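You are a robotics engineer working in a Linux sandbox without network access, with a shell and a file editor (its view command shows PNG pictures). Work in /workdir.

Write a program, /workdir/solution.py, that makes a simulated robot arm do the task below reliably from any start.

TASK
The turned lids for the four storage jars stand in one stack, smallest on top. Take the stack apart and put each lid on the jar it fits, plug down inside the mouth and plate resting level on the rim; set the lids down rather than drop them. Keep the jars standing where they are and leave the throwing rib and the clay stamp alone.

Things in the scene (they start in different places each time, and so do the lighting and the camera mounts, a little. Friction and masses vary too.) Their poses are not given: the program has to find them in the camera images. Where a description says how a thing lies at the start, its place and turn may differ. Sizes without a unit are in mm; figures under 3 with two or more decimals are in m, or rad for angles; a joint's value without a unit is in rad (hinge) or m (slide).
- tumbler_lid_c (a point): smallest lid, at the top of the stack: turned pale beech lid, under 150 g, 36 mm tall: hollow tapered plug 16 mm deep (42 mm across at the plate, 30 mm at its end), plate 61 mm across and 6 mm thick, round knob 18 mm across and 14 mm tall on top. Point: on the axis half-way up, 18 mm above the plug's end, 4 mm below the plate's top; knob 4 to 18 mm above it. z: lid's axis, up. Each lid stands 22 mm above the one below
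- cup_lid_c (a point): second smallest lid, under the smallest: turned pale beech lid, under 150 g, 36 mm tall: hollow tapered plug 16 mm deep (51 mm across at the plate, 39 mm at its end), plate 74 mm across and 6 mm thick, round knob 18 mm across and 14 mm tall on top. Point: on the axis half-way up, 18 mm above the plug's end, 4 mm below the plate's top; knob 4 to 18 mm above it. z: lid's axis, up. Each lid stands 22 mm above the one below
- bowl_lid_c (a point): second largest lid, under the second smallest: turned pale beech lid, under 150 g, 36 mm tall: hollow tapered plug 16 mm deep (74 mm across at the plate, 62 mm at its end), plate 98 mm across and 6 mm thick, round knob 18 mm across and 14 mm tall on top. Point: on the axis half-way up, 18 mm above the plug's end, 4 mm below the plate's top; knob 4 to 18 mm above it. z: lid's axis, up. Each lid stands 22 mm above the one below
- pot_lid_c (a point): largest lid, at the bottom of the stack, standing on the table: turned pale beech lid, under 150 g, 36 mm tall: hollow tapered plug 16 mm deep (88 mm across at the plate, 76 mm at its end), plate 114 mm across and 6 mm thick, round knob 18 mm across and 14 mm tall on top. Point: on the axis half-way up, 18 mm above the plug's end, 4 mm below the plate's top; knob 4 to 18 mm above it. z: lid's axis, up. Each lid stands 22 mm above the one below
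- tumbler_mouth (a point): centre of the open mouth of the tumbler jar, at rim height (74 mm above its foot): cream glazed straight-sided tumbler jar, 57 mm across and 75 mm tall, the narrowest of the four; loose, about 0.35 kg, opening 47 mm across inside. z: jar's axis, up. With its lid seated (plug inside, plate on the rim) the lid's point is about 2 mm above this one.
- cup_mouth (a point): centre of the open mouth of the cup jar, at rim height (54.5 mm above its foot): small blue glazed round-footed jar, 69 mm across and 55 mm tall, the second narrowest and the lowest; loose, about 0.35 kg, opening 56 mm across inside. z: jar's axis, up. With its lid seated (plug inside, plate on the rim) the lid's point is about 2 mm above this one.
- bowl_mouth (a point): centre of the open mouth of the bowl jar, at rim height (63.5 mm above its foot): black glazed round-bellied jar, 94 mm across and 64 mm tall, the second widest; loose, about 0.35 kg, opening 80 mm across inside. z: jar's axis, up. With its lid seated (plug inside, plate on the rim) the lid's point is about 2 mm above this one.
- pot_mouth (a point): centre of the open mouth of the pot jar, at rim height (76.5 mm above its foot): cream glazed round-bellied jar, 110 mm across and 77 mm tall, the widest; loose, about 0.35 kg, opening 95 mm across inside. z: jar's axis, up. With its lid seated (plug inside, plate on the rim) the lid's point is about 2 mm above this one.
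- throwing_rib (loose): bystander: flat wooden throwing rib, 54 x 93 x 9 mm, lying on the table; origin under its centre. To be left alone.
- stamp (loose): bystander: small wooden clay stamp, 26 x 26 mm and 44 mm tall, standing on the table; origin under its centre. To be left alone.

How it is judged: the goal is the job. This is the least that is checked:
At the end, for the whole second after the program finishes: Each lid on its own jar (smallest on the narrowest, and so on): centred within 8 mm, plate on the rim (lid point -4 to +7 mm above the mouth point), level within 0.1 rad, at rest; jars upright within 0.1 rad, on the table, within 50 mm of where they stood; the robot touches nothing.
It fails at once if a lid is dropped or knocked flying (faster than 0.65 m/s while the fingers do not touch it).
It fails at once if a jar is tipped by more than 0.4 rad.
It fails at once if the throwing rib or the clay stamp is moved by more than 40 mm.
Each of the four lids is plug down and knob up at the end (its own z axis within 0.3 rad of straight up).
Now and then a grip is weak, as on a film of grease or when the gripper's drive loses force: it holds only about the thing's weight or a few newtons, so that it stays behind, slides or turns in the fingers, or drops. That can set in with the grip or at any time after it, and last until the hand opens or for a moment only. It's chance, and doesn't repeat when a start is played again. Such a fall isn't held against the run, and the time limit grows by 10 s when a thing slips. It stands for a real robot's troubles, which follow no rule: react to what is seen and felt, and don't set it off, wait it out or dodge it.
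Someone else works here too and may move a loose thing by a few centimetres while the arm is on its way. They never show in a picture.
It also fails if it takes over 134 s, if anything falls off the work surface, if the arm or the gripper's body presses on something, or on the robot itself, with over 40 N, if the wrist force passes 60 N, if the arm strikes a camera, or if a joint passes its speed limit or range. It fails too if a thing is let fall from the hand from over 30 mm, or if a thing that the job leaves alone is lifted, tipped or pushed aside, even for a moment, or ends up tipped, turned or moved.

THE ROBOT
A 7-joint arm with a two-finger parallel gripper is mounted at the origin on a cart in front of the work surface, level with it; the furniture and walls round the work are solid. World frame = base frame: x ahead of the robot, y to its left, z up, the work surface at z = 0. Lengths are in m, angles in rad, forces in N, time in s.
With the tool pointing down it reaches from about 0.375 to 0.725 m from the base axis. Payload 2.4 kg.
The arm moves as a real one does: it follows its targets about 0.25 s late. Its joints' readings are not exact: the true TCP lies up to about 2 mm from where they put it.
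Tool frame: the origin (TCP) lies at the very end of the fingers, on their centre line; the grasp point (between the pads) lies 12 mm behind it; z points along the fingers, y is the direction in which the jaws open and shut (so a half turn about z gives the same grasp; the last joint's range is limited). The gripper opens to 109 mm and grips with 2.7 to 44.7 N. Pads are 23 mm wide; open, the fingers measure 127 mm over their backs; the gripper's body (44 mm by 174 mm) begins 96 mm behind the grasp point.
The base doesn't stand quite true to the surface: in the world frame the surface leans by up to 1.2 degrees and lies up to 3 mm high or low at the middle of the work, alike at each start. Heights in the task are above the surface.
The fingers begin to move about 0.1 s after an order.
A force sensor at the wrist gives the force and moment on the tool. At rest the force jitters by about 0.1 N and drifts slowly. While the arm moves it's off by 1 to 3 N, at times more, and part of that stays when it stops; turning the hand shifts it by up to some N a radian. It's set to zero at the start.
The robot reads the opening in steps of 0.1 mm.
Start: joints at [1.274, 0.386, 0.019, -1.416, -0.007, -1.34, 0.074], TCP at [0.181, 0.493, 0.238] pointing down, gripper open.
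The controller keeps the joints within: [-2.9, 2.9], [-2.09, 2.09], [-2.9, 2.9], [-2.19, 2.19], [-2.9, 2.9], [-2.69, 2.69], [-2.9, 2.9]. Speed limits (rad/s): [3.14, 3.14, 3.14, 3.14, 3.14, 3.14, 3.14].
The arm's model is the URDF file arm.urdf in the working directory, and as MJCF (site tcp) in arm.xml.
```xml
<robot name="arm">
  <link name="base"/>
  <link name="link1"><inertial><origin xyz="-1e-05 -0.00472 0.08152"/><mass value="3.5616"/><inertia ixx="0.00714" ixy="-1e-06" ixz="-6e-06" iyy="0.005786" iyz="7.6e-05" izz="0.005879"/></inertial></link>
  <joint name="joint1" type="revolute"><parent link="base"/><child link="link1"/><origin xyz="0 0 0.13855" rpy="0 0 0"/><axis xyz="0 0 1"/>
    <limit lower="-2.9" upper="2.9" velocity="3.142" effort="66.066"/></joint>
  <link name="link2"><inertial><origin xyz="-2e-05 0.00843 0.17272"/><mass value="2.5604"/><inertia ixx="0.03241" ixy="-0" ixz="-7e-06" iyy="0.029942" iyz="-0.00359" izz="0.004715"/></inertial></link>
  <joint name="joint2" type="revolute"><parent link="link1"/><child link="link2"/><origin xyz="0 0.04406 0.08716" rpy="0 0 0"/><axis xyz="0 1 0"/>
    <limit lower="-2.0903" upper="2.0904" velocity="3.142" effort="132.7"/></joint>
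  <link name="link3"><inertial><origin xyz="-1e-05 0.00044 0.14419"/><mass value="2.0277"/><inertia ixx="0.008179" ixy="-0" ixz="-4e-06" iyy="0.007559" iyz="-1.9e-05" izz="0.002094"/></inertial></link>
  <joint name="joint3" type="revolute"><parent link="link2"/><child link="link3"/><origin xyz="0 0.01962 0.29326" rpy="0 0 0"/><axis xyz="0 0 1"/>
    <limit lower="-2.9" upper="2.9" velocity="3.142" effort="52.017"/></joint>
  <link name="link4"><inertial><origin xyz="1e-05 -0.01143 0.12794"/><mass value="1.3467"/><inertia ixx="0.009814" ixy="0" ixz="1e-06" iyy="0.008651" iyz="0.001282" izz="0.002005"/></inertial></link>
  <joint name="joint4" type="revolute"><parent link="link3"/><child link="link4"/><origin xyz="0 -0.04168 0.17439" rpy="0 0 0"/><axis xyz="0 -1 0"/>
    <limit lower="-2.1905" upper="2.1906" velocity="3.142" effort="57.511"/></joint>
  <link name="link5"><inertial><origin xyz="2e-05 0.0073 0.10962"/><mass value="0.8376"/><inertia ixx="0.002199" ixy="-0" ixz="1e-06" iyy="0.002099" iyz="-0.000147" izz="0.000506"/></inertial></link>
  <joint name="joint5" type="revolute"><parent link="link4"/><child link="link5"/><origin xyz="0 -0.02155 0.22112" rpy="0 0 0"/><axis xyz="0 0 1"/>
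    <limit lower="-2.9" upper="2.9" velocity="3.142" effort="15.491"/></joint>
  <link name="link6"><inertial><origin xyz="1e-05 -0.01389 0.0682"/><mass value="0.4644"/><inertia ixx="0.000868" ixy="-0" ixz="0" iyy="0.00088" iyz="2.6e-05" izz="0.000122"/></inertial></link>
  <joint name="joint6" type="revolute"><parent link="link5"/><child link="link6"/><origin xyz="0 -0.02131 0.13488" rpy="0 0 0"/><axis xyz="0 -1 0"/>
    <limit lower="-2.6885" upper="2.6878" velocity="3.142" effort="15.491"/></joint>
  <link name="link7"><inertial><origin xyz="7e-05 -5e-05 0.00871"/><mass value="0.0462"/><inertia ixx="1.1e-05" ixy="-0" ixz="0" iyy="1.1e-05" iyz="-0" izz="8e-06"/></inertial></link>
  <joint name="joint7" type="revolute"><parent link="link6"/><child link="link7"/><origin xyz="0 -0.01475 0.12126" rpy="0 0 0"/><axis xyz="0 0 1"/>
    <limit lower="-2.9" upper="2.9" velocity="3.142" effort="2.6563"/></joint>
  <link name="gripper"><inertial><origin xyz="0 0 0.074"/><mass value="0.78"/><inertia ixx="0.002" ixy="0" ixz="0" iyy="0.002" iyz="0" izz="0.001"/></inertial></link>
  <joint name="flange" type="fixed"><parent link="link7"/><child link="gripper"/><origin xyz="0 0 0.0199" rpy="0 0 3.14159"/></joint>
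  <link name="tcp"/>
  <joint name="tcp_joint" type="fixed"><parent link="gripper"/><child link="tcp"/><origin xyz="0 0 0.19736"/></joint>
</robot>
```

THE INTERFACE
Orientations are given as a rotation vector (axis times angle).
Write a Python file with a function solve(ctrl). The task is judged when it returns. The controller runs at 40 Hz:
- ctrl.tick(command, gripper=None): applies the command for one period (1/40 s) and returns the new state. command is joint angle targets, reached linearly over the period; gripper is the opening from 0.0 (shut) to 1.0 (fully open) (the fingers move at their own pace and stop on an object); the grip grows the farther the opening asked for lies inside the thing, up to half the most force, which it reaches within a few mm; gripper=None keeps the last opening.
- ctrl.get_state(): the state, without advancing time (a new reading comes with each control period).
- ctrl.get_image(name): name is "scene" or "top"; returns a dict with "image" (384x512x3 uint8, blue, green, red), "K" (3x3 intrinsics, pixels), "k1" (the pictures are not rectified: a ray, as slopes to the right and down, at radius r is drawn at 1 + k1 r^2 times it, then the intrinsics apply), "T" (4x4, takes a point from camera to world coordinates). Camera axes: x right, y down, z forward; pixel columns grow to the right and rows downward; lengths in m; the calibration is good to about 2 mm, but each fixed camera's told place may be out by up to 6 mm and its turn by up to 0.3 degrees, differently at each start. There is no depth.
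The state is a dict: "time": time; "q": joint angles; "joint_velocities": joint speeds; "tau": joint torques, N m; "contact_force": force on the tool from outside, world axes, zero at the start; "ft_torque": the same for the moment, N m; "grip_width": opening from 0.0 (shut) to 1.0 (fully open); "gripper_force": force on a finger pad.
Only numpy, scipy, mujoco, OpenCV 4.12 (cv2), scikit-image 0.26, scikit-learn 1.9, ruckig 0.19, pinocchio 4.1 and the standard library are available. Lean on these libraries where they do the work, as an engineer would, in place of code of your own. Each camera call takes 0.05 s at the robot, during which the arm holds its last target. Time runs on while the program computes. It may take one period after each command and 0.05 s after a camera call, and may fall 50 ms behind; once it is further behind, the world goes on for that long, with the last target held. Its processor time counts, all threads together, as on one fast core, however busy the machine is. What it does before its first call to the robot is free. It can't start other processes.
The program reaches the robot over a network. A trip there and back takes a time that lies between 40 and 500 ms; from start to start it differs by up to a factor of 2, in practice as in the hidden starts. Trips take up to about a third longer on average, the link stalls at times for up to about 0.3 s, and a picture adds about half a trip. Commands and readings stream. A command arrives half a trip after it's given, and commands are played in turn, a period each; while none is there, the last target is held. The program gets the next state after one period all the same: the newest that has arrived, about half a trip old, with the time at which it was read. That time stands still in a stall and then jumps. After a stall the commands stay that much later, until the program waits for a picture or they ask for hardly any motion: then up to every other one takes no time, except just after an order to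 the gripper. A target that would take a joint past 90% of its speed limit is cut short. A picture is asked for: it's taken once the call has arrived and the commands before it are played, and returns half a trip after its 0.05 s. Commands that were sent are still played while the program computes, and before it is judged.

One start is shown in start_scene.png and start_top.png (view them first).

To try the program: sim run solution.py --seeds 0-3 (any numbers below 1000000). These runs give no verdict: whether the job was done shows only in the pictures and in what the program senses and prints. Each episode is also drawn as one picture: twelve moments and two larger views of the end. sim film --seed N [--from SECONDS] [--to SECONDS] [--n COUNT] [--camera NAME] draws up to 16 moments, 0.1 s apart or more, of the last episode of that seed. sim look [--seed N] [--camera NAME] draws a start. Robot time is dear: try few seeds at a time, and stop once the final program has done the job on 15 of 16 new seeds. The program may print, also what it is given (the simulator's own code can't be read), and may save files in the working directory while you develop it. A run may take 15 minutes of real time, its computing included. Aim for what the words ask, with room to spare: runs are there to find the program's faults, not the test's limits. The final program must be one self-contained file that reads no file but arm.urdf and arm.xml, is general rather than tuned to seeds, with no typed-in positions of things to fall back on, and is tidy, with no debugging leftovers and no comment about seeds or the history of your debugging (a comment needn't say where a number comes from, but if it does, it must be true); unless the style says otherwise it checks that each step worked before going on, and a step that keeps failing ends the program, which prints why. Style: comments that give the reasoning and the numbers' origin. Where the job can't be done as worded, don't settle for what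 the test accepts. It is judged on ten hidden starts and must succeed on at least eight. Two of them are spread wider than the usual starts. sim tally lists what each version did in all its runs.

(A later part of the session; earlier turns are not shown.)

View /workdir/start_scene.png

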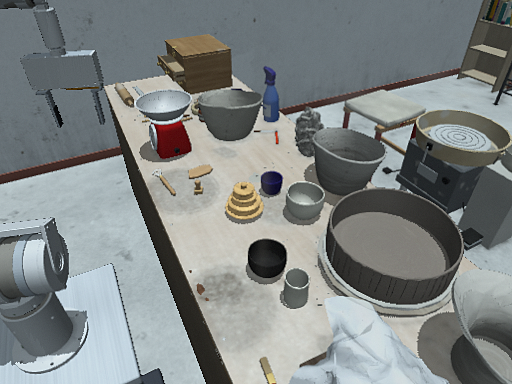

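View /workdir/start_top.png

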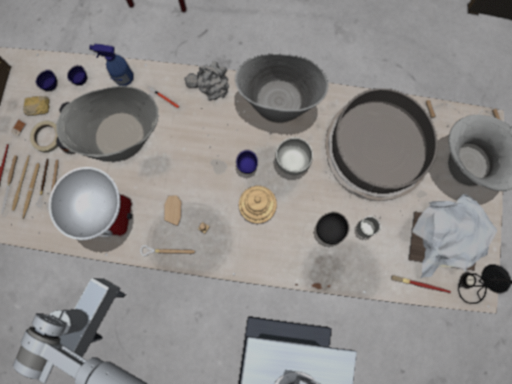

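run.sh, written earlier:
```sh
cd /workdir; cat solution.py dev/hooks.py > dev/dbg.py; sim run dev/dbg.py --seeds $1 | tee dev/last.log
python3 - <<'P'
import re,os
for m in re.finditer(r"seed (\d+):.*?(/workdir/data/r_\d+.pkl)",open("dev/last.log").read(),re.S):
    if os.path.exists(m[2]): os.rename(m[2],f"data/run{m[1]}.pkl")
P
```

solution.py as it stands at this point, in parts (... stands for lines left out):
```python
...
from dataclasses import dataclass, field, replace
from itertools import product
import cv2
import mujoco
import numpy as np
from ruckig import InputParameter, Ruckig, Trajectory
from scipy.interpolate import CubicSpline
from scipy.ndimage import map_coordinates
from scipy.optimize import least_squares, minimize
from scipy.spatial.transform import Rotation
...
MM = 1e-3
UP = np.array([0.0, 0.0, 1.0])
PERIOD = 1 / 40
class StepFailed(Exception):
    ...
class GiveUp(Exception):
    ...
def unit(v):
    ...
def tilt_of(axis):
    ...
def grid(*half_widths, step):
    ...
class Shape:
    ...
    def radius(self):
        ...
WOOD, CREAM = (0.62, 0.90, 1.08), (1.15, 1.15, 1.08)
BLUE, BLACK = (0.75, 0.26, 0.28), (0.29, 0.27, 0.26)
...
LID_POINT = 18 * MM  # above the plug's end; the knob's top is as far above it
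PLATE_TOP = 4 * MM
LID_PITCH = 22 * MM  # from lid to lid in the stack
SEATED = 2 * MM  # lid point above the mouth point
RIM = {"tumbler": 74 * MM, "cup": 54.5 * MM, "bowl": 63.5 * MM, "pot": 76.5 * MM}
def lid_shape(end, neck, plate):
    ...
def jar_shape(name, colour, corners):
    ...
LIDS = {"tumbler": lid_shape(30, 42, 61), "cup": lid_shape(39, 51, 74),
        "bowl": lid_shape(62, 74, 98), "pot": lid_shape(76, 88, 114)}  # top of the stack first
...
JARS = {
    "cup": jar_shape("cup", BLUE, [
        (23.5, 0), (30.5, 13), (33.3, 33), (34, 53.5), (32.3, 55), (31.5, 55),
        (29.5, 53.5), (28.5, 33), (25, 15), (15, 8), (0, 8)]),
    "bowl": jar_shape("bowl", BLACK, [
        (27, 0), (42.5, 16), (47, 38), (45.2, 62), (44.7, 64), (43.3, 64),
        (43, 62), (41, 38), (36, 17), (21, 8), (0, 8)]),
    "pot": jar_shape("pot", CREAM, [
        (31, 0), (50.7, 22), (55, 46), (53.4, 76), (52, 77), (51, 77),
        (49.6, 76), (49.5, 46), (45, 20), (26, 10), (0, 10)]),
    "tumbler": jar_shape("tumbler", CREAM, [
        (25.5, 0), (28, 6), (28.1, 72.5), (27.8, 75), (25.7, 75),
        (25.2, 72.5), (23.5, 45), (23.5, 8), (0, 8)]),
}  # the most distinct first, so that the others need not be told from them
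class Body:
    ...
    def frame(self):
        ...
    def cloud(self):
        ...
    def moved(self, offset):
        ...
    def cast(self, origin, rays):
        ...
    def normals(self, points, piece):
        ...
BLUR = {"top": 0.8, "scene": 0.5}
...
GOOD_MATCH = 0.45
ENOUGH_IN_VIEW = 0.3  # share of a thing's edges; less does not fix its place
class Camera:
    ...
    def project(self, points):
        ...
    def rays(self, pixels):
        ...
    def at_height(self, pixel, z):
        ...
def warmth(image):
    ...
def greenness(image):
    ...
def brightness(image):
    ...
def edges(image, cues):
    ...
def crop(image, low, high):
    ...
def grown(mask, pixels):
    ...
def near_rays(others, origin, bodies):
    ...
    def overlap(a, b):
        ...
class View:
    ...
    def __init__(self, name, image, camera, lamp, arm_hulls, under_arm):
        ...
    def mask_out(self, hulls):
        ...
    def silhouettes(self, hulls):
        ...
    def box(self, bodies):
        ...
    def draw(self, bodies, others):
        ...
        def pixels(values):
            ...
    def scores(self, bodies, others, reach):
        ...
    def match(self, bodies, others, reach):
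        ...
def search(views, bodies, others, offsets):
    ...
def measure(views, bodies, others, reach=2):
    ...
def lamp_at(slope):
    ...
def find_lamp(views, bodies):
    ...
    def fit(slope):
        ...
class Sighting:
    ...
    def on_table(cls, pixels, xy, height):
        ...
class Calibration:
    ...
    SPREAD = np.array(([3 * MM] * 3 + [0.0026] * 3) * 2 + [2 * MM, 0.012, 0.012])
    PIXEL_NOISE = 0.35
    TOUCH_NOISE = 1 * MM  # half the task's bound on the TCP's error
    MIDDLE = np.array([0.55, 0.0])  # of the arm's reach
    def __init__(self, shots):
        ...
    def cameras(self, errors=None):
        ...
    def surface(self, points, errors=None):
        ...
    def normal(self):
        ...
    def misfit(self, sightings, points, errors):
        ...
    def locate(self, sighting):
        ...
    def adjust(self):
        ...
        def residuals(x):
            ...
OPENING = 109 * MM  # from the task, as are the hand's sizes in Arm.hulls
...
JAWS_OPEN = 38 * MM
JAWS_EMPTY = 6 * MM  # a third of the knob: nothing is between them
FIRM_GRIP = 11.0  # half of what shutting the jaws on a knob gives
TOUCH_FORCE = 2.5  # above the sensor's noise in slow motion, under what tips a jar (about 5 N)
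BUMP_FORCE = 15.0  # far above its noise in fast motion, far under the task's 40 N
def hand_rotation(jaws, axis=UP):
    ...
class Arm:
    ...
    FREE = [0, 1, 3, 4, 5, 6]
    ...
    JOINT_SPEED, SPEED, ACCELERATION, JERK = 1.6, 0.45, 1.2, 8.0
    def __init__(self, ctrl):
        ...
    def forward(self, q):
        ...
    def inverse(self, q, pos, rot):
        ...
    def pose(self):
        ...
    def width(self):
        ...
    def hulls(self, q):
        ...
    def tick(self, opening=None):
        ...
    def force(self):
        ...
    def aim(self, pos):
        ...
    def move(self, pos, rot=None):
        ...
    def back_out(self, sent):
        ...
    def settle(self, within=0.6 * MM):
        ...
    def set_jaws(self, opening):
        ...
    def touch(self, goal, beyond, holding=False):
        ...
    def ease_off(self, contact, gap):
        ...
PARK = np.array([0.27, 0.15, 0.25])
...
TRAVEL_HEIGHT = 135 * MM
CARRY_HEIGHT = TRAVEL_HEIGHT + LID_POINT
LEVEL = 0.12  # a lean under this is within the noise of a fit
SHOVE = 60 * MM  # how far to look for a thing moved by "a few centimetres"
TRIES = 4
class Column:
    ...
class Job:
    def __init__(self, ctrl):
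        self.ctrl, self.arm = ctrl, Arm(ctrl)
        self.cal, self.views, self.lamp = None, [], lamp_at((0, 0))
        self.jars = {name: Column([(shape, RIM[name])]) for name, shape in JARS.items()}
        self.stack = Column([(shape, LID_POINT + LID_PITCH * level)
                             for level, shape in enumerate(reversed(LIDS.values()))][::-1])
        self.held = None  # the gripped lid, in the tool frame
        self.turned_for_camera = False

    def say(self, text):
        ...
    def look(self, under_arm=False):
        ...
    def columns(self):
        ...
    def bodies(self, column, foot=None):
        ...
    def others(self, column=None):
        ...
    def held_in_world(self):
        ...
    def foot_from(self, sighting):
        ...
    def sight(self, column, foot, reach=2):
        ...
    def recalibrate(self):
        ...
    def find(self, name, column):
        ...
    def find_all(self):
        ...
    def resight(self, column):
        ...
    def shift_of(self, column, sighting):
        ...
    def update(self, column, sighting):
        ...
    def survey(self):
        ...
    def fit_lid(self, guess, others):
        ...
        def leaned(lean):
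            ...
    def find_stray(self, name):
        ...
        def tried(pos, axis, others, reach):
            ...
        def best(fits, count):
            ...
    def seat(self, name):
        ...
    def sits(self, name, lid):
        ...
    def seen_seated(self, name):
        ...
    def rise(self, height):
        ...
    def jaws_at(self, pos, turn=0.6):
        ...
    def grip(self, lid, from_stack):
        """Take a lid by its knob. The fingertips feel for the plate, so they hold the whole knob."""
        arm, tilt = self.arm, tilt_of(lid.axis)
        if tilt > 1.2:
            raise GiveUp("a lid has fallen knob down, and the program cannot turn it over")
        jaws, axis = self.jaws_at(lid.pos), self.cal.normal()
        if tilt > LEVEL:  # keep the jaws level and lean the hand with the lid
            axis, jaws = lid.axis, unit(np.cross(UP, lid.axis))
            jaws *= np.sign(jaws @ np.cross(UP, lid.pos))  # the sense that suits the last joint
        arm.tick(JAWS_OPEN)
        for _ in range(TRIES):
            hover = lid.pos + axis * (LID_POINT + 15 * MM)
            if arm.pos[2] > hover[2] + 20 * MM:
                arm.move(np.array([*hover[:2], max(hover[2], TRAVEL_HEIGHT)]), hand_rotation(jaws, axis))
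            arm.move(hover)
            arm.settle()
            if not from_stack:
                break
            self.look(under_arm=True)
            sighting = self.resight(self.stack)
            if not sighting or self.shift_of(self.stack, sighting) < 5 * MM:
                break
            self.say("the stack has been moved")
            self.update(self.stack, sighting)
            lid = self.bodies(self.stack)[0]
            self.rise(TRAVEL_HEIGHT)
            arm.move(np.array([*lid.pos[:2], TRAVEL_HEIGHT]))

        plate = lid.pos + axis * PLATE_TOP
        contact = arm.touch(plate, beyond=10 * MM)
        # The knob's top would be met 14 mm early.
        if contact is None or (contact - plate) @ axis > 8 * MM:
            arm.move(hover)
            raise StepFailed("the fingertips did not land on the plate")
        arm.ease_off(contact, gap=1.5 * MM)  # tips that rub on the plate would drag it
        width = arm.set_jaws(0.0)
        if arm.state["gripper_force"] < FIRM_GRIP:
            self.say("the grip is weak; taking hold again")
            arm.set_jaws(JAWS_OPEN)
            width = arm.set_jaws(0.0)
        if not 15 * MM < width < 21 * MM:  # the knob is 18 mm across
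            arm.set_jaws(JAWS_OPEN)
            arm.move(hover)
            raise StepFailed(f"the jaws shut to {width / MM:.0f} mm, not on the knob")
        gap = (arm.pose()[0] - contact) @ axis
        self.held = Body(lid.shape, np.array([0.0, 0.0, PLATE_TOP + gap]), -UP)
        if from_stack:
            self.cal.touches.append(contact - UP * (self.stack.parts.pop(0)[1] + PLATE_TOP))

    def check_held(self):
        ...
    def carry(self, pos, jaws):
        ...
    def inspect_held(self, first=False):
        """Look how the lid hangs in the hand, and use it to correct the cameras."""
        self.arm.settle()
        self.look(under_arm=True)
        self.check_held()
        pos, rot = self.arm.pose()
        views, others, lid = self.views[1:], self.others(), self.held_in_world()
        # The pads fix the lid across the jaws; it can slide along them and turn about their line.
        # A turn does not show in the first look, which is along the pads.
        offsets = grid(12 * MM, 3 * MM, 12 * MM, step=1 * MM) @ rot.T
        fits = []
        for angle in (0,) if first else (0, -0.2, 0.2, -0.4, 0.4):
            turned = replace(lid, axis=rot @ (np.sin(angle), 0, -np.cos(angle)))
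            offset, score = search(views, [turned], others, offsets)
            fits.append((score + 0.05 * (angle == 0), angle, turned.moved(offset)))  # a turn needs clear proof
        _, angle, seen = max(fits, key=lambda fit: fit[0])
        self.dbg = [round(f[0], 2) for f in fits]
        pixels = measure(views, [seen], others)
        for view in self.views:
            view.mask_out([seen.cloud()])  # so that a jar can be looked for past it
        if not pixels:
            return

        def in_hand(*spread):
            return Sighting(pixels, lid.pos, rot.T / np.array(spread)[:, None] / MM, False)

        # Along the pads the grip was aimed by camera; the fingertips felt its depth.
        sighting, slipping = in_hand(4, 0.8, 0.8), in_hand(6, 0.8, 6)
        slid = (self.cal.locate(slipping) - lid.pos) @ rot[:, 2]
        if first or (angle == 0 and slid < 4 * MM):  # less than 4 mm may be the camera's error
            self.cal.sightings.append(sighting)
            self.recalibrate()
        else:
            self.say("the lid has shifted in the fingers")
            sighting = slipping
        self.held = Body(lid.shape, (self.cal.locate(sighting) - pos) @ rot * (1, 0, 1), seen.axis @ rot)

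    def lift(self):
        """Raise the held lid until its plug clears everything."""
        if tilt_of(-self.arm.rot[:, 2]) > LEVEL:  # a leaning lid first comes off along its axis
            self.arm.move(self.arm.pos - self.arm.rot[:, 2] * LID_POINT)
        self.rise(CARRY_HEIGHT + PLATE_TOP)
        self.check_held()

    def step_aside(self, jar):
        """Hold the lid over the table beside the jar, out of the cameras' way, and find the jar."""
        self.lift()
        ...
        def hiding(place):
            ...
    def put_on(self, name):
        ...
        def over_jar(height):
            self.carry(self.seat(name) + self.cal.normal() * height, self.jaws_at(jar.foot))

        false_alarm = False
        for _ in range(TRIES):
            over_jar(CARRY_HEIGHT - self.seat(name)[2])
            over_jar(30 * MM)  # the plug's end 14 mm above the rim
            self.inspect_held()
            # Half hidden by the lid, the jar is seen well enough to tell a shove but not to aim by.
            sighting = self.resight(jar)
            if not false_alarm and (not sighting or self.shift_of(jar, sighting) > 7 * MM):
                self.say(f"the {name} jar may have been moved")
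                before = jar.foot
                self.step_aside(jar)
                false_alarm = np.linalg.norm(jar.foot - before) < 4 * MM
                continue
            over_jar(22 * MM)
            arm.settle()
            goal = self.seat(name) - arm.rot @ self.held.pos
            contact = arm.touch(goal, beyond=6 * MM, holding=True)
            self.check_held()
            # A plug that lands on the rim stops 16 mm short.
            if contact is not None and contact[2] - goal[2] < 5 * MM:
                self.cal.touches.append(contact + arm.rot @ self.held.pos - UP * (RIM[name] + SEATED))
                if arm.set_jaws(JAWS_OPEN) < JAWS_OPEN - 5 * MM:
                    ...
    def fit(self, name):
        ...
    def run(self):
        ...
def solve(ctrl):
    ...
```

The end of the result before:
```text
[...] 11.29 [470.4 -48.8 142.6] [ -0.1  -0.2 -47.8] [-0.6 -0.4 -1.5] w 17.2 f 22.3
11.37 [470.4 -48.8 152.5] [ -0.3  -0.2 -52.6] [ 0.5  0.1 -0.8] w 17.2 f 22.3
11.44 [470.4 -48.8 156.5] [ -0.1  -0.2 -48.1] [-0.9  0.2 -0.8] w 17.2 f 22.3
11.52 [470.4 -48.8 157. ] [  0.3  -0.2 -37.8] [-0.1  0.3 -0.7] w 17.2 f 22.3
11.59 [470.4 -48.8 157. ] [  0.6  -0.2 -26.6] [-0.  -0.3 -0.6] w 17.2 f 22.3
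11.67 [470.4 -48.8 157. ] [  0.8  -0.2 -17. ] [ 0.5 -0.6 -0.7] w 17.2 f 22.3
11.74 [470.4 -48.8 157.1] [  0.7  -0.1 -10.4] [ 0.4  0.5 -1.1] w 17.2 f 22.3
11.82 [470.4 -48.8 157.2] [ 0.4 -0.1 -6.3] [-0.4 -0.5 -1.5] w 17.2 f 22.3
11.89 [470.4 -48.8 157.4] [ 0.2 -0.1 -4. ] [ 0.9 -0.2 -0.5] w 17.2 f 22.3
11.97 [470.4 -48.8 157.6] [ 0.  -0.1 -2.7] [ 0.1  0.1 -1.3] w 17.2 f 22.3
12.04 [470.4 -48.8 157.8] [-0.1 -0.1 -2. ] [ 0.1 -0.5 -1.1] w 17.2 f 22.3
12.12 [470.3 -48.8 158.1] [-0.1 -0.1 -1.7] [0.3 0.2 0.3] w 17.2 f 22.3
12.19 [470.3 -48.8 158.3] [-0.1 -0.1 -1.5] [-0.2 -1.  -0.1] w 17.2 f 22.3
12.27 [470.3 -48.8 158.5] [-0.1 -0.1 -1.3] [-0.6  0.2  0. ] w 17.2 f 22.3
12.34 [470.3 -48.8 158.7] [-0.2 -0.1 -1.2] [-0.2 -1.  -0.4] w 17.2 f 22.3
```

```bash
cd /workdir; python3 - <<'E'
s=open("solution.py").read()
def rep(a,b):
    global s
    assert s.count(a)==1,(s.count(a),a)
    s=s.replace(a,b)
a=s.index("        # Along the pads the grip was aimed"); b=s.index("    def lift(self)")
s=s[:a]+'''        # Along the pads the grip was aimed by camera; the fingertips felt its depth.
        sighting, slipping = in_hand(4, 0.8, 0.8), in_hand(6, 0.8, 6)
        # Signs of a slip: a turn; the soft pads closing by two readings' steps as they lose
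        # part of the knob; or the lid lower than the corrected camera's error explains.
        lower = (self.cal.locate(slipping) - lid.pos) @ rot[:, 2]
        if not self.slid and (angle or self.gripped_width - self.arm.width() > 0.15 * MM
                              or lower > (7 if first else 3) * MM):
            self.say("the lid has shifted in the fingers")
            self.slid = True
        if self.slid:
            sighting = slipping
        self.cal.sightings.append(sighting)
        self.recalibrate()
        self.held = Body(lid.shape, (self.cal.locate(sighting) - pos) @ rot * (1, 0, 1), seen.axis @ rot)

'''+s[b:]
rep('''        if from_stack:
            self.cal.touches''','''        self.gripped_width, self.slid = width, False
        if from_stack:
            self.cal.touches''')
rep('''        self.turned_for_camera = False
''','''        self.gripped_width, self.slid = None, False
        self.turned_for_camera = False
''')
rep('''            # A plug that lands on the rim stops 16 mm short.
            if contact is not None and contact[2] - goal[2] < 5 * MM:
                self.cal.touches.append(contact + arm.rot @ self.held.pos - UP * (RIM[name] + SEATED))
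''','''            # A plug that lands on the rim stops 16 mm short; one half-way in is led home by its taper.
            if contact is not None and contact[2] - goal[2] < 8 * MM:
                if not self.slid:
                    self.cal.touches.append(contact + arm.rot @ self.held.pos - UP * (RIM[name] + SEATED))
''')
open("solution.py","w").write(s)
E
time bash dev/run.sh 4-9 | grep -v "^    /work\|drawn"
```

```text
seed 4: ran (80.07 s, 11.26 s of it while the program computed)
  peaks (forces smoothed over 0.04 s; joint_speed as a share of its limit): {'wrist_N': 11.52, 'joint_speed': 0.46}
  printed:
          resight stack U [ 0.2  0.6 -0. ] ['scene']
          12.0 touch pick [ 0.3 -0.3 -1.4] F [-0.1  0.8  3.6]
          15.8 held [ 0.8 -0.   6. ] ax -0.00 [0.79] plane [-0.6  5.3 -3.9]
          18.6 held [1.7 0.  5.9] ax -0.00 [1.0, 0.89, 0.86, 0.81, 0.78] plane [-0.6  5.3 -3.9]
          resight tumbler U [-0.7 -1.6  0.2] ['scene']
          21.2 touch held [ 0.2 -0.   1. ] F [-0.3  1.1  3.1]
          fit_lid [0. 0. 0.] tilt 0.04 sc 0.89
      24.4 s  the tumbler lid is on its jar
          resight stack U [ 0.3  0.4 -0. ] ['scene']
          30.6 touch pick [ 0.2 -0.1  0.1] F [-0.   1.   3.3]
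          35.4 held [-2.4 -0.   6.1] ax 0.00 [0.96, 0.86, 0.78, 0.76, 0.69] plane [-0.   4.6 -5.2]
          resight cup U [ 0.4 -0.3  0. ] ['scene']
          38.6 touch held [-0.1 -0.1 -0.6] F [-0.5  1.4  3.7]
          fit_lid [0. 0. 0.] tilt 0.05 sc 0.89
      42.0 s  the cup lid is on its jar
          resight stack U [ 0.1  0.5 -0. ] ['scene']
          48.4 touch pick [ 0.1 -0.1  0.2] F [-0.2  1.1  3.3]
          53.1 held [-0.7  0.   6.4] ax 0.00 [0.98, 0.77, 0.74, 0.6, 0.62] plane [-0.1  6.7 -5.3]
          resight bowl U [ 1.5  0.7 -0.1] ['scene']
          55.6 touch held [0.  0.  1.2] F [-0.   1.4  2.3]
          fit_lid [0. 0. 1.] tilt 0.02 sc 0.92
      59.3 s  the bowl lid is on its jar
          resight stack U [ 0.3  0.7 -0.1] ['scene']
          65.7 touch pick [ 0.  -0.1  0.4] F [-0.5  1.3  3.4]
          71.2 held [0.1 0.  6.5] ax -0.00 [0.97, 0.84, 0.8, 0.67, 0.57] plane [ 0.4 11.3 -7.3]
          resight pot U [ 0.4  1.2 -0.1] ['scene']
          74.0 touch held [-0.  -0.  -0.1] F [-0.2  1.2  3.4]
          fit_lid [ 0.  0. -1.] tilt 0.01 sc 0.82
      77.5 s  the pot lid is on its jar
      77.5 s  done: all four lids are seated
seed 5: ran (80.14 s, 10.95 s of it while the program computed)
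  peaks (forces smoothed over 0.04 s; joint_speed as a share of its limit): {'wrist_N': 11.25, 'joint_speed': 0.46}
  printed:
          resight stack U [ 0.5  1.7 -0.1] ['scene']
          10.8 touch pick [ 0.4 -0.  -0. ] F [ 0.9 -0.1  3.4]
          14.8 held [-1.8  0.   6.1] ax -0.00 [0.98] plane [ 0.1 -2.6 -4.5]
          17.5 held [-3.1 -0.   5.9] ax -0.00 [0.99, 0.92, 0.86, 0.85, 0.72] plane [ 0.2 -2.1 -5.5]
          resight tumbler U [-1.3 -2.1  0.2] ['scene']
          20.6 touch held [ 0.2 -0.1 -0.4] F [ 0.7 -0.1  3.6]
          resight tumbler  [-0.8 -1.3  0.2] ['top', 'scene']
          fit_lid [0. 0. 0.] tilt 0.02 sc 0.83
      24.0 s  the tumbler lid is on its jar
          resight stack U [ 0.9  1.5 -0. ] ['scene']
          30.2 touch pick [ 0.4 -0.1  0.2] F [ 0.6 -0.2  3.8]
          35.1 held [-3. -0.  6.] ax -0.00 [0.93, 0.83, 0.73, 0.72, 0.66] plane [ 0.3  0.3 -6.5]
          resight cup U [-0.4 -0.8 -0. ] ['scene']
          38.2 touch held [-0.1 -0.1 -0.3] F [ 0.3 -0.2  2.5]
          fit_lid [0. 0. 0.] tilt 0.02 sc 0.87
      41.7 s  the cup lid is on its jar
          resight stack U [ 0.6  1.7 -0.1] ['scene']
          48.2 touch pick [ 0.1 -0.   0.6] F [0.4 0.  3.5]
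          53.3 held [-0.3 -0.   6.2] ax -0.00 [0.89, 0.77, 0.72, 0.66, 0.54] plane [ 0.2  1.8 -5.9]
          resight bowl U [-1.8 -1.5  0.1] ['scene']
          56.3 touch held [-0.  -0.   0.2] F [ 0.6 -0.1  3.1]
          fit_lid [0. 0. 0.] tilt 0.03 sc 0.86
      60.0 s  the bowl lid is on its jar
          resight stack U [-0.1  1.4 -0.1] ['scene']
          66.4 touch pick [ 0.1 -0.   0.7] F [0.  0.1 3.7]
          71.1 held [-1.2  0.   6.6] ax 0.00 [1.0, 0.74, 0.72, 0.59, 0.62] plane [ 0.3  2.6 -5.9]
          resight pot U [-0.1  0.5 -0.2] ['scene']
          74.3 touch held [ 0.  -0.1 -1.2] F [ 0.7 -0.1  3.4]
          resight pot  [-0.7 -2.  -0.2] ['top', 'scene']
          fit_lid [0. 0. 0.] tilt 0.02 sc 0.80
      77.4 s  the pot lid is on its jar
      77.4 s  done: all four lids are seated
seed 6: ran (77.54 s, 8.43 s of it while the program computed)
  peaks (forces smoothed over 0.04 s; joint_speed as a share of its limit): {'wrist_N': 8.27, 'joint_speed': 0.43}
  printed:
          resight stack U [ 0.2 -0.8  0. ] ['scene']
          9.9 touch pick [ 0.2 -0.1 -1.2] F [ 0.3 -0.3  5.6]
          13.8 held [-1.4  0.   6.2] ax -0.00 [0.97] plane [-0.1 11.  -5.1]
          17.5 held [-4.9 -0.   5.9] ax -0.00 [1.0, 0.92, 0.88, 0.85, 0.76] plane [-0.9 10.4 -9.4]
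          resight tumbler U [ 0.2 -0.2  0. ] ['scene']
          20.1 touch held [ 0.1 -0.   2.4] F [ 0.4 -0.1  3.7]
          resight tumbler  [0.3 2.2 0.1] ['top', 'scene']
          fit_lid [0. 0. 1.] tilt 0.03 sc 0.89
      23.8 s  the tumbler lid is on its jar
          resight stack U [ 0.6 -0.8 -0. ] ['scene']
          29.9 touch pick [ 0.1 -0.  -0.1] F [ 0.3 -0.4  4.6]
          34.4 held [-3.8 -0.   6. ] ax 0.00 [0.94, 0.85, 0.78, 0.78, 0.71] plane [-0.1 12.1 -6.2]
          resight cup U [-0.4 -0.6 -0. ] ['scene']
          37.2 touch held [ 0.3 -0.1 -0.3] F [ 0.5 -0.1  3.5]
          fit_lid [0. 0. 0.] tilt 0.05 sc 0.89
      40.3 s  the cup lid is on its jar
          resight stack U [ 0.2 -0.6 -0.1] ['scene']
          46.5 touch pick [ 0.1 -0.1  0.1] F [ 0.4 -0.6  3.6]
          51.9 held [-2.2 -0.   6.1] ax 0.00 [0.91, 0.72, 0.74, 0.62, 0.66] plane [-0.1 13.2 -6.9]
          resight bowl U [ 0.3 -1.   0.1] ['scene']
          54.7 touch held [ 0.  -0.   0.1] F [ 0.4 -0.4  2.6]
          fit_lid [0. 0. 0.] tilt 0.03 sc 0.82
      58.0 s  the bowl lid is on its jar
          resight stack U [ 0.3 -0.6 -0. ] ['scene']
          64.2 touch pick [ 0.  -0.   0.3] F [ 0.6 -0.6  4.2]
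          69.1 held [-1.9 -0.   6.1] ax 0.00 [1.01, 0.74, 0.76, 0.62, 0.65] plane [-0.1 13.2 -7.1]
          resight pot U [ 0.7  1.5 -0.1] ['scene']
          72.0 touch held [0.  0.  1.1] F [ 0.6 -0.5  2.5]
          fit_lid [0. 0. 1.] tilt 0.01 sc 0.86
      75.3 s  the pot lid is on its jar
      75.3 s  done: all four lids are seated
seed 7: ran (76.14 s, 9.59 s of it while the program computed)
  peaks (forces smoothed over 0.04 s; joint_speed as a share of its limit): {'wrist_N': 14.88, 'joint_speed': 0.46}
  printed:
          resight stack U [ 0.1 -0.5 -0. ] ['scene']
          11.2 touch pick [ 0.2 -0.2 -2.1] F [-0.2 -0.7  3.6]
          15.6 held [-0.2 -0.   5.6] ax -0.00 [0.78] plane [-1.3 12.2 -2.8]
          18.3 held [-0.8 -0.   5.5] ax 0.00 [0.98, 0.88, 0.86, 0.81, 0.75] plane [-1.4 12.  -2.9]
          resight tumbler U [-0.3  0.4  0.1] ['scene']
          20.9 touch held [ 0.1 -0.1  1. ] F [-0.1 -0.4  3.6]
          resight tumbler  [0.6 1.6 0.1] ['top', 'scene']
          fit_lid [0. 0. 1.] tilt 0.02 sc 0.90
      24.2 s  the tumbler lid is on its jar
          resight stack U [ 0.3 -0.3 -0.1] ['scene']
          29.8 touch pick [ 0.1 -0.2 -0.1] F [-0.2 -0.6  3.9]
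          34.4 held [-2.6 -0.   6.3] ax 0.00 [0.95, 0.82, 0.79, 0.69, 0.7] plane [-0.9 12.6 -5.2]
          resight cup U [1.7 1.7 0. ] ['scene']
          37.3 touch held [ 0.2  0.  -0.9] F [-0.  -0.6  3.6]
          resight cup  [-0.6  4.2 -0.1] ['top', 'scene']
          fit_lid [0. 0. 0.] tilt 0.05 sc 0.84
      40.7 s  the cup lid is on its jar
          resight stack U [ 0.3 -0.4 -0.1] ['scene']
          46.2 touch pick [ 0.1 -0.1  0.1] F [-0.3 -0.4  4. ]
          50.6 held [-1.6 -0.   6.1] ax 0.00 [0.86, 0.66, 0.65, 0.57, 0.66] plane [-1.3  9.5 -5.5]
          resight bowl U [1.6 0.8 0.1] ['scene']
          53.4 touch held [-0.1  0.   1. ] F [-0.3 -0.4  2.7]
          fit_lid [ 0.  0. -1.] tilt 0.05 sc 0.89
      56.8 s  the bowl lid is on its jar
          resight stack U [ 0.3 -0.2  0. ] ['scene']
          62.7 touch pick [ 0.  -0.1  0.4] F [-0.  -0.3  5.2]
          67.6 held [-0.5  0.   6.4] ax 0.00 [0.97, 0.7, 0.69, 0.58, 0.64] plane [-1.2 10.4 -4.2]
          resight pot U [ 0.2  1.6 -0.1] ['scene']
          70.2 touch held [-0.   0.1  1.8] F [-0.1 -0.7  1.8]
          fit_lid [0. 0. 0.] tilt 0.01 sc 0.89
      73.9 s  the pot lid is on its jar
      73.9 s  done: all four lids are seated
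seed 8: ran (75.48 s, 9.12 s of it while the program computed)
  peaks (forces smoothed over 0.04 s; joint_speed as a share of its limit): {'wrist_N': 12.77, 'joint_speed': 0.46}
  printed:
          resight stack U [ 0.1 -0.2  0.1] ['scene']
          9.2 touch pick [ 0.1 -0.  -0.6] F [-0.7  1.7  3.7]
          13.1 held [-2.3  0.   6.1] ax 0.00 [0.93] plane [-0.2 14.7 -8.7]
          16.2 held [-4.3 -0.   6. ] ax -0.00 [1.0, 0.92, 0.89, 0.85, 0.77] plane [ -0.3  14.4 -10.2]
          resight tumbler U [-0.5 -0.5  0.1] ['scene']
          19.0 touch held [0.1 0.  1.3] F [-1.   1.4  3.3]
          fit_lid [0. 0. 1.] tilt 0.05 sc 0.81
      22.4 s  the tumbler lid is on its jar
          resight stack U [ 0.2 -0.2  0. ] ['scene']
          28.3 touch pick [ 0. -0.  0.] F [-0.8  1.7  4.4]
          32.8 held [-1.9 -0.   6. ] ax 0.00 [0.88, 0.8, 0.73, 0.68, 0.66] plane [-0.1 15.4 -7.5]
          resight cup U [ 0.  -0.8 -0. ] ['scene']
          35.5 touch held [-0.3  0.1  0.5] F [-1.1  2.1  3.2]
          fit_lid [0. 0. 0.] tilt 0.05 sc 0.84
      39.0 s  the cup lid is on its jar
          resight stack U [ 0.  -0.2  0. ] ['scene']
          45.3 touch pick [ 0.  -0.   0.2] F [-0.7  1.2  4.3]
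          49.8 held [-1.   0.   6.4] ax -0.00 [0.95, 0.72, 0.7, 0.57, 0.65] plane [ 0.1 16.5 -8.3]
          resight bowl U [ 0.  -1.6  0.1] ['scene']
          52.5 touch held [-0.   0.2  0.2] F [-1.2  1.1  4.1]
          fit_lid [0. 0. 0.] tilt 0.01 sc 0.84
      55.7 s  the bowl lid is on its jar
          resight stack U [ 0.3 -0.4  0. ] ['scene']
          61.9 touch pick [-0.  -0.   0.3] F [-0.8  1.6  3.9]
          66.6 held [-0.1  0.   6.3] ax 0.00 [0.97, 0.69, 0.68, 0.55, 0.67] plane [ 0.1 16.  -8.2]
          resight pot U [ 0.9  2.6 -0.2] ['scene']
          69.6 touch held [ 0.1 -0.   0.7] F [-1.4  1.3  3.1]
          fit_lid [0. 0. 1.] tilt 0.02 sc 0.81
      73.0 s  the pot lid is on its jar
      73.0 s  done: all four lids are seated
seed 9: ran (81.46 s, 10.53 s of it while the program computed)
  peaks (forces smoothed over 0.04 s; joint_speed as a share of its limit): {'wrist_N': 10.28, 'joint_speed': 0.46}
  printed:
          resight stack U [-0.   0.4 -0.1] ['scene']
          12.3 touch pick [ 0.1 -0.1 -3.9] F [-0.4 -0.6  3.3]
          16.5 held [ 1.  -0.   5.9] ax 0.00 [1.0] plane [-1.3  8.3 -4.2]
          19.9 held [-1.7 -0.   5.9] ax -0.00 [0.99, 0.93, 0.88, 0.84, 0.79] plane [-1.4  8.8 -4. ]
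          resight tumbler U [-0.3 -0.2  0. ] ['scene']
          22.4 touch held [-0.1 -0.   2.1] F [-0.8 -0.4  3.5]
          resight tumbler  [0.4 1.6 0.1] ['top', 'scene']
          fit_lid [0. 0. 0.] tilt 0.04 sc 0.89
      26.0 s  the tumbler lid is on its jar
          resight stack U [ 0.1  0.7 -0.1] ['scene']
          32.0 touch pick [ 0.1 -0.  -0.1] F [-0.6 -0.5  3.1]
          37.5 held [-1.8 -0.   6. ] ax 0.00 [0.98, 0.85, 0.78, 0.75, 0.66] plane [-0.4  6.7 -6.9]
          resight cup U [-0.1 -0.2  0.1] ['scene']
          40.3 touch held [-0.2 -0.2 -0.4] F [-0.9 -0.7  3.5]
          fit_lid [0. 0. 0.] tilt 0.05 sc 0.89
      43.4 s  the cup lid is on its jar
          resight stack U [-0.   0.9 -0.1] ['scene']
          49.2 touch pick [ 0.1 -0.1  0.1] F [-1.2 -0.5  3.4]
          54.2 held [-1.2 -0.   6.2] ax -0.00 [1.0, 0.8, 0.76, 0.63, 0.67] plane [-0.4  8.5 -7. ]
          resight bowl U [ 0.   0.  -0.1] ['scene']
          56.9 touch held [ 0.  -0.   0.4] F [-0.7 -0.1  3.3]
          fit_lid [0. 0. 0.] tilt 0.02 sc 0.92
      60.3 s  the bowl lid is on its jar
          resight stack U [-0.3  0.4 -0.1] ['scene']
          66.9 touch pick [ 0.1 -0.1  0.3] F [-1.1 -0.4  3.9]
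          73.2 held [-0.9 -0.   5.5] ax -0.00 [0.96, 0.69, 0.7, 0.57, 0.6] plane [-0.2  9.6 -7.2]
          resight pot U [ 0.4 -0.  -0. ] ['scene']
          76.1 touch held [0.  0.  0.1] F [-1.  -0.3  3.1]
          fit_lid [0. 0. 0.] tilt 0.02 sc 0.80
      79.1 s  the pot lid is on its jar
      79.1 s  done: all four lids are seated
6 run

real	7m23.935s
user	0m0.057s
sys	0m0.099s
```

```bash
cd /workdir; cat > dev/faults.py <<'E'

# ======== fault injection (development only)
PLAN=%s
_J=[]; _init=Job.__init__
def _i2(j,c): _init(j,c); _J.append(j)
Job.__init__=_i2
_tick=Arm.tick; _st={"n":0}
def _fake(j,c,d):
    p=j.cal.locate(c.sighting)+np.array([*d,0])
    c.sighting=Sighting.on_table({n:cam.project(p) for n,cam in j.cal.cameras().items()},p[:2],c.sighting.prior[2]); c.foot=j.foot_from(c.sighting); print("   >>> belief shifted",d)
_fit0=Job.fit
def _fit2(j,name):
    _st["name"]=name
    if ("stack",name) in PLAN: _fake(j,j.stack,PLAN["stack",name])
    if ("jar",name) in PLAN: _fake(j,j.jars[name],PLAN["jar",name])
    _fit0(j,name)
Job.fit=_fit2
def _tick2(a,opening=None):
    j=_J[0]; k=("drop",_st.get("name"))
    if _st["n"]:
        _st["n"]-=1; opening=0.0 if _st["n"]==0 else None
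    elif j.held and k in PLAN:
        p=a.pose()[0]; kind,v=PLAN[k]
        ds=np.linalg.norm((p-j.stack.foot)[:2]); dj=np.linalg.norm((p-j.jars[k[1]].foot)[:2])
        if (kind=="from" and ds>v) or (kind=="to" and dj<v) or (kind=="z" and p[2]>v):
            del PLAN[k]; _st["n"]=10; opening=.03; print("   >>> %%.1f let go"%%a.state["time"],p*1e3)
    _tick(a,opening)
Arm.tick=_tick2
E
cat > dev/frun.sh <<'E'
cd /workdir; python3 - "$2" <<'P'
import sys
open("dev/hooks.py","w").write(open("dev/hooks0.py").read()+open("dev/faults.py").read()%sys.argv[1])
P
bash dev/run.sh $1 | grep -v "^    /work"; cp dev/hooks0.py dev/hooks.py
E
bash dev/frun.sh 12 '{("stack","tumbler"):(.03,.015),("jar","tumbler"):(-.015,-.035),("jar","cup"):(.03,0),("stack","pot"):(-.01,-.03),("jar","pot"):(.01,.025)}'
bash dev/frun.sh 13 '{("drop","tumbler"):("from",.08),("drop","cup"):("from",.004),("drop","bowl"):("to",.05)}'
```

```text
seed 12: ran (106.37 s, 9.57 s of it while the program computed)
  peaks (forces smoothed over 0.04 s; joint_speed as a share of its limit): {'wrist_N': 11.47, 'joint_speed': 0.46}
  printed:
       >>> belief shifted (0.03, 0.015)
       >>> belief shifted (-0.015, -0.035)
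          resight stack U [-30.7 -15.    0.1] ['scene']
       8.7 s  the stack has been moved
          resight stack U [ 0.5  0.8 -0. ] ['scene']
          14.0 touch pick [ 0.3  0.2 -0.4] F [-0.2  0.3  3.5]
          18.1 held [-0.8 -0.   5.9] ax 0.00 [0.98] plane [-0.7 -1.1 -5.9]
          21.8 held [-2.  -0.   5.8] ax -0.00 [0.9, 0.85, 0.82, 0.81, 0.78] plane [-0.9 -1.  -5.6]
          resight tumbler U [15.  34.4 -0.1] ['top', 'scene']
      21.8 s  the tumbler jar may have been moved
          25.1 held [-2.8 -0.   5.7] ax -0.00 [0.97, 0.91, 0.82, 0.84, 0.71] plane [-0.9 -1.  -5.7]
          resight tumbler  [15.1 35.1 -0.2] ['top', 'scene']
          27.9 held [-2.3 -0.   5.7] ax 0.00 [0.99, 0.93, 0.86, 0.85, 0.79] plane [-0.9 -1.  -5.7]
          resight tumbler U [-0.3 -0.4  0. ] ['scene']
          30.7 touch held [ 0.2 -0.1  0. ] F [-0.4  1.   4. ]
          resight tumbler  [-0.5 -2.7  0. ] ['top', 'scene']
          fit_lid [ 0. -1.  1.] tilt 0.05 sc 0.86
      34.5 s  the tumbler lid is on its jar
       >>> belief shifted (0.03, 0)
          resight stack U [-0.1  0.7 -0.1] ['scene']
          41.1 touch pick [ 0.4 -0.1  0.2] F [-0.3  0.4  3.7]
          45.8 held [-2.3 -0.   5.7] ax -0.00 [0.87, 0.75, 0.77, 0.65, 0.74] plane [-0.8 -0.9 -5.8]
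          resight cup U [-29.9  -0.9   0.1] ['scene']
      45.8 s  the cup jar may have been moved
          48.9 held [-2.5  0.   5.9] ax 0.00 [0.96, 0.84, 0.76, 0.71, 0.62] plane [-0.8 -0.9 -5.7]
          resight cup  [-30.1   0.1  -0. ] ['top', 'scene']
          51.8 held [-2.5 -0.   5.9] ax 0.00 [0.95, 0.84, 0.8, 0.74, 0.72] plane [-0.8 -0.9 -5.7]
          resight cup U [ 0.  -1.3  0.1] ['scene']
          54.6 touch held [0.2 0.3 0.1] F [-0.1  0.3  3.7]
          fit_lid [ 0.  0. -1.] tilt 0.04 sc 0.89
      58.0 s  the cup lid is on its jar
          resight stack U [-0.3  0.1 -0. ] ['scene']
          64.6 touch pick [ 0.2 -0.2  0.4] F [-0.2  0.7  3.6]
          69.8 held [-2.5 -0.   6.2] ax 0.00 [0.99, 0.76, 0.73, 0.62, 0.67] plane [-0.8 -0.7 -5.5]
          resight bowl U [-0.8 -1.8  0.1] ['scene']
          72.4 touch held [-0.  -0.1  1.8] F [-0.5  0.6  2.6]
          fit_lid [0. 0. 1.] tilt 0.02 sc 0.92
      75.9 s  the bowl lid is on its jar
       >>> belief shifted (-0.01, -0.03)
       >>> belief shifted (0.01, 0.025)
          resight stack U [10.2 30.2 -0.2] ['scene']
      80.1 s  the stack has been moved
          resight stack U [-0.2 -0.1  0. ] ['scene']
          85.3 touch pick [ 0.1 -0.1  0.7] F [-0.4  0.9  3.9]
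          91.4 held [-1.6  0.   6.3] ax -0.00 [0.99, 0.82, 0.7, 0.64, 0.6] plane [-0.3  4.5 -6.2]
          resight pot U [ -9.5 -24.5   0.1] ['scene']
      91.4 s  the pot jar may have been moved
          94.7 held [-1.8  0.   6.5] ax 0.00 [0.93, 0.76, 0.6, 0.63, 0.41] plane [-0.3  4.5 -6.1]
          resight pot  [-10.1 -25.    0.2] ['top', 'scene']
          97.5 held [-1.5  0.   6.5] ax 0.00 [0.99, 0.8, 0.7, 0.61, 0.6] plane [-0.3  4.5 -6.1]
          resight pot U [ 0.9  0.7 -0.1] ['scene']
          100.5 touch held [ 0.  -0.   0.3] F [-0.2  0.7  4.4]
          fit_lid [0. 0. 0.] tilt 0.04 sc 0.87
     104.0 s  the pot lid is on its jar
     104.0 s  done: all four lids are seated
seed 12 drawn, picture: /workdir/pics/film_40_12.png
1 run
seed 13: ran (75.86 s, 12.72 s of it while the program computed)
  peaks (forces smoothed over 0.04 s; joint_speed as a share of its limit): {'wrist_N': 7.53, 'joint_speed': 0.46}
  printed:
          resight stack U [ 0.4 -0.7  0. ] ['scene']
          9.9 touch pick [ 0.1 -0.1 -0.1] F [0.6 0.8 3.7]
          13.9 held [-0.6 -0.   6.4] ax 0.00 [0.99] plane [-0.2 12.7 -6.2]
       >>> 14.8 let go [502.6 -29.1 161.7]
      15.5 s  tumbler lid: the lid slipped out of the fingers
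          fit_lid [ 0. -1. -1.] tilt 0.44 sc 0.66
          fit_lid [0. 0. 1.] tilt 0.31 sc 0.64
      17.4 s  the tumbler lid lies at [0.5 0.4 0. ], leaning 0.44 rad
          24.0 touch pick [-1.   0.2  2.8] F [-0.2  0.9  3.5]
      26.4 s  the grip is weak; taking hold again
      29.1 s  tumbler lid: the jaws shut to 0 mm, not on the knob
          fit_lid [-1.  0.  0.] tilt 0.38 sc 0.66
          fit_lid [ 1.  0. -2.] tilt 0.40 sc 0.66
      31.8 s  the tumbler lid lies at [0.6 0.4 0. ], leaning 0.40 rad
          38.4 touch pick [-2.   1.1  6. ] F [-0.5  1.1  4.3]
      40.9 s  the grip is weak; taking hold again
      43.4 s  tumbler lid: the jaws shut to 0 mm, not on the knob
          fit_lid [-1. -3.  0.] tilt 0.51 sc 0.66
          fit_lid [-2.  1. -1.] tilt 0.54 sc 0.66
      46.1 s  the tumbler lid lies at [0.5 0.4 0. ], leaning 0.54 rad
          53.5 touch pick [-2.   0.4  4.1] F [-0.8  0.6  2.7]
      54.7 s  the grip is weak; taking hold again
      57.2 s  tumbler lid: the jaws shut to 0 mm, not on the knob
          fit_lid [ 1. -2. -1.] tilt 0.51 sc 0.66
          fit_lid [ 2.  1. -2.] tilt 0.40 sc 0.66
      60.0 s  the tumbler lid lies at [0.6 0.4 0. ], leaning 0.40 rad
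          66.8 touch pick [-2.   1.1  6. ] F [-0.6  1.8  4. ]
      68.5 s  the grip is weak; taking hold again
      71.2 s  tumbler lid: the jaws shut to 0 mm, not on the knob
      74.0 s  stopped: the tumbler lid is still not on its jar after 5 tries
seed 13 drawn, picture: /workdir/pics/film_41_13.png
1 run
```

View /workdir/pics/film_41_13.png

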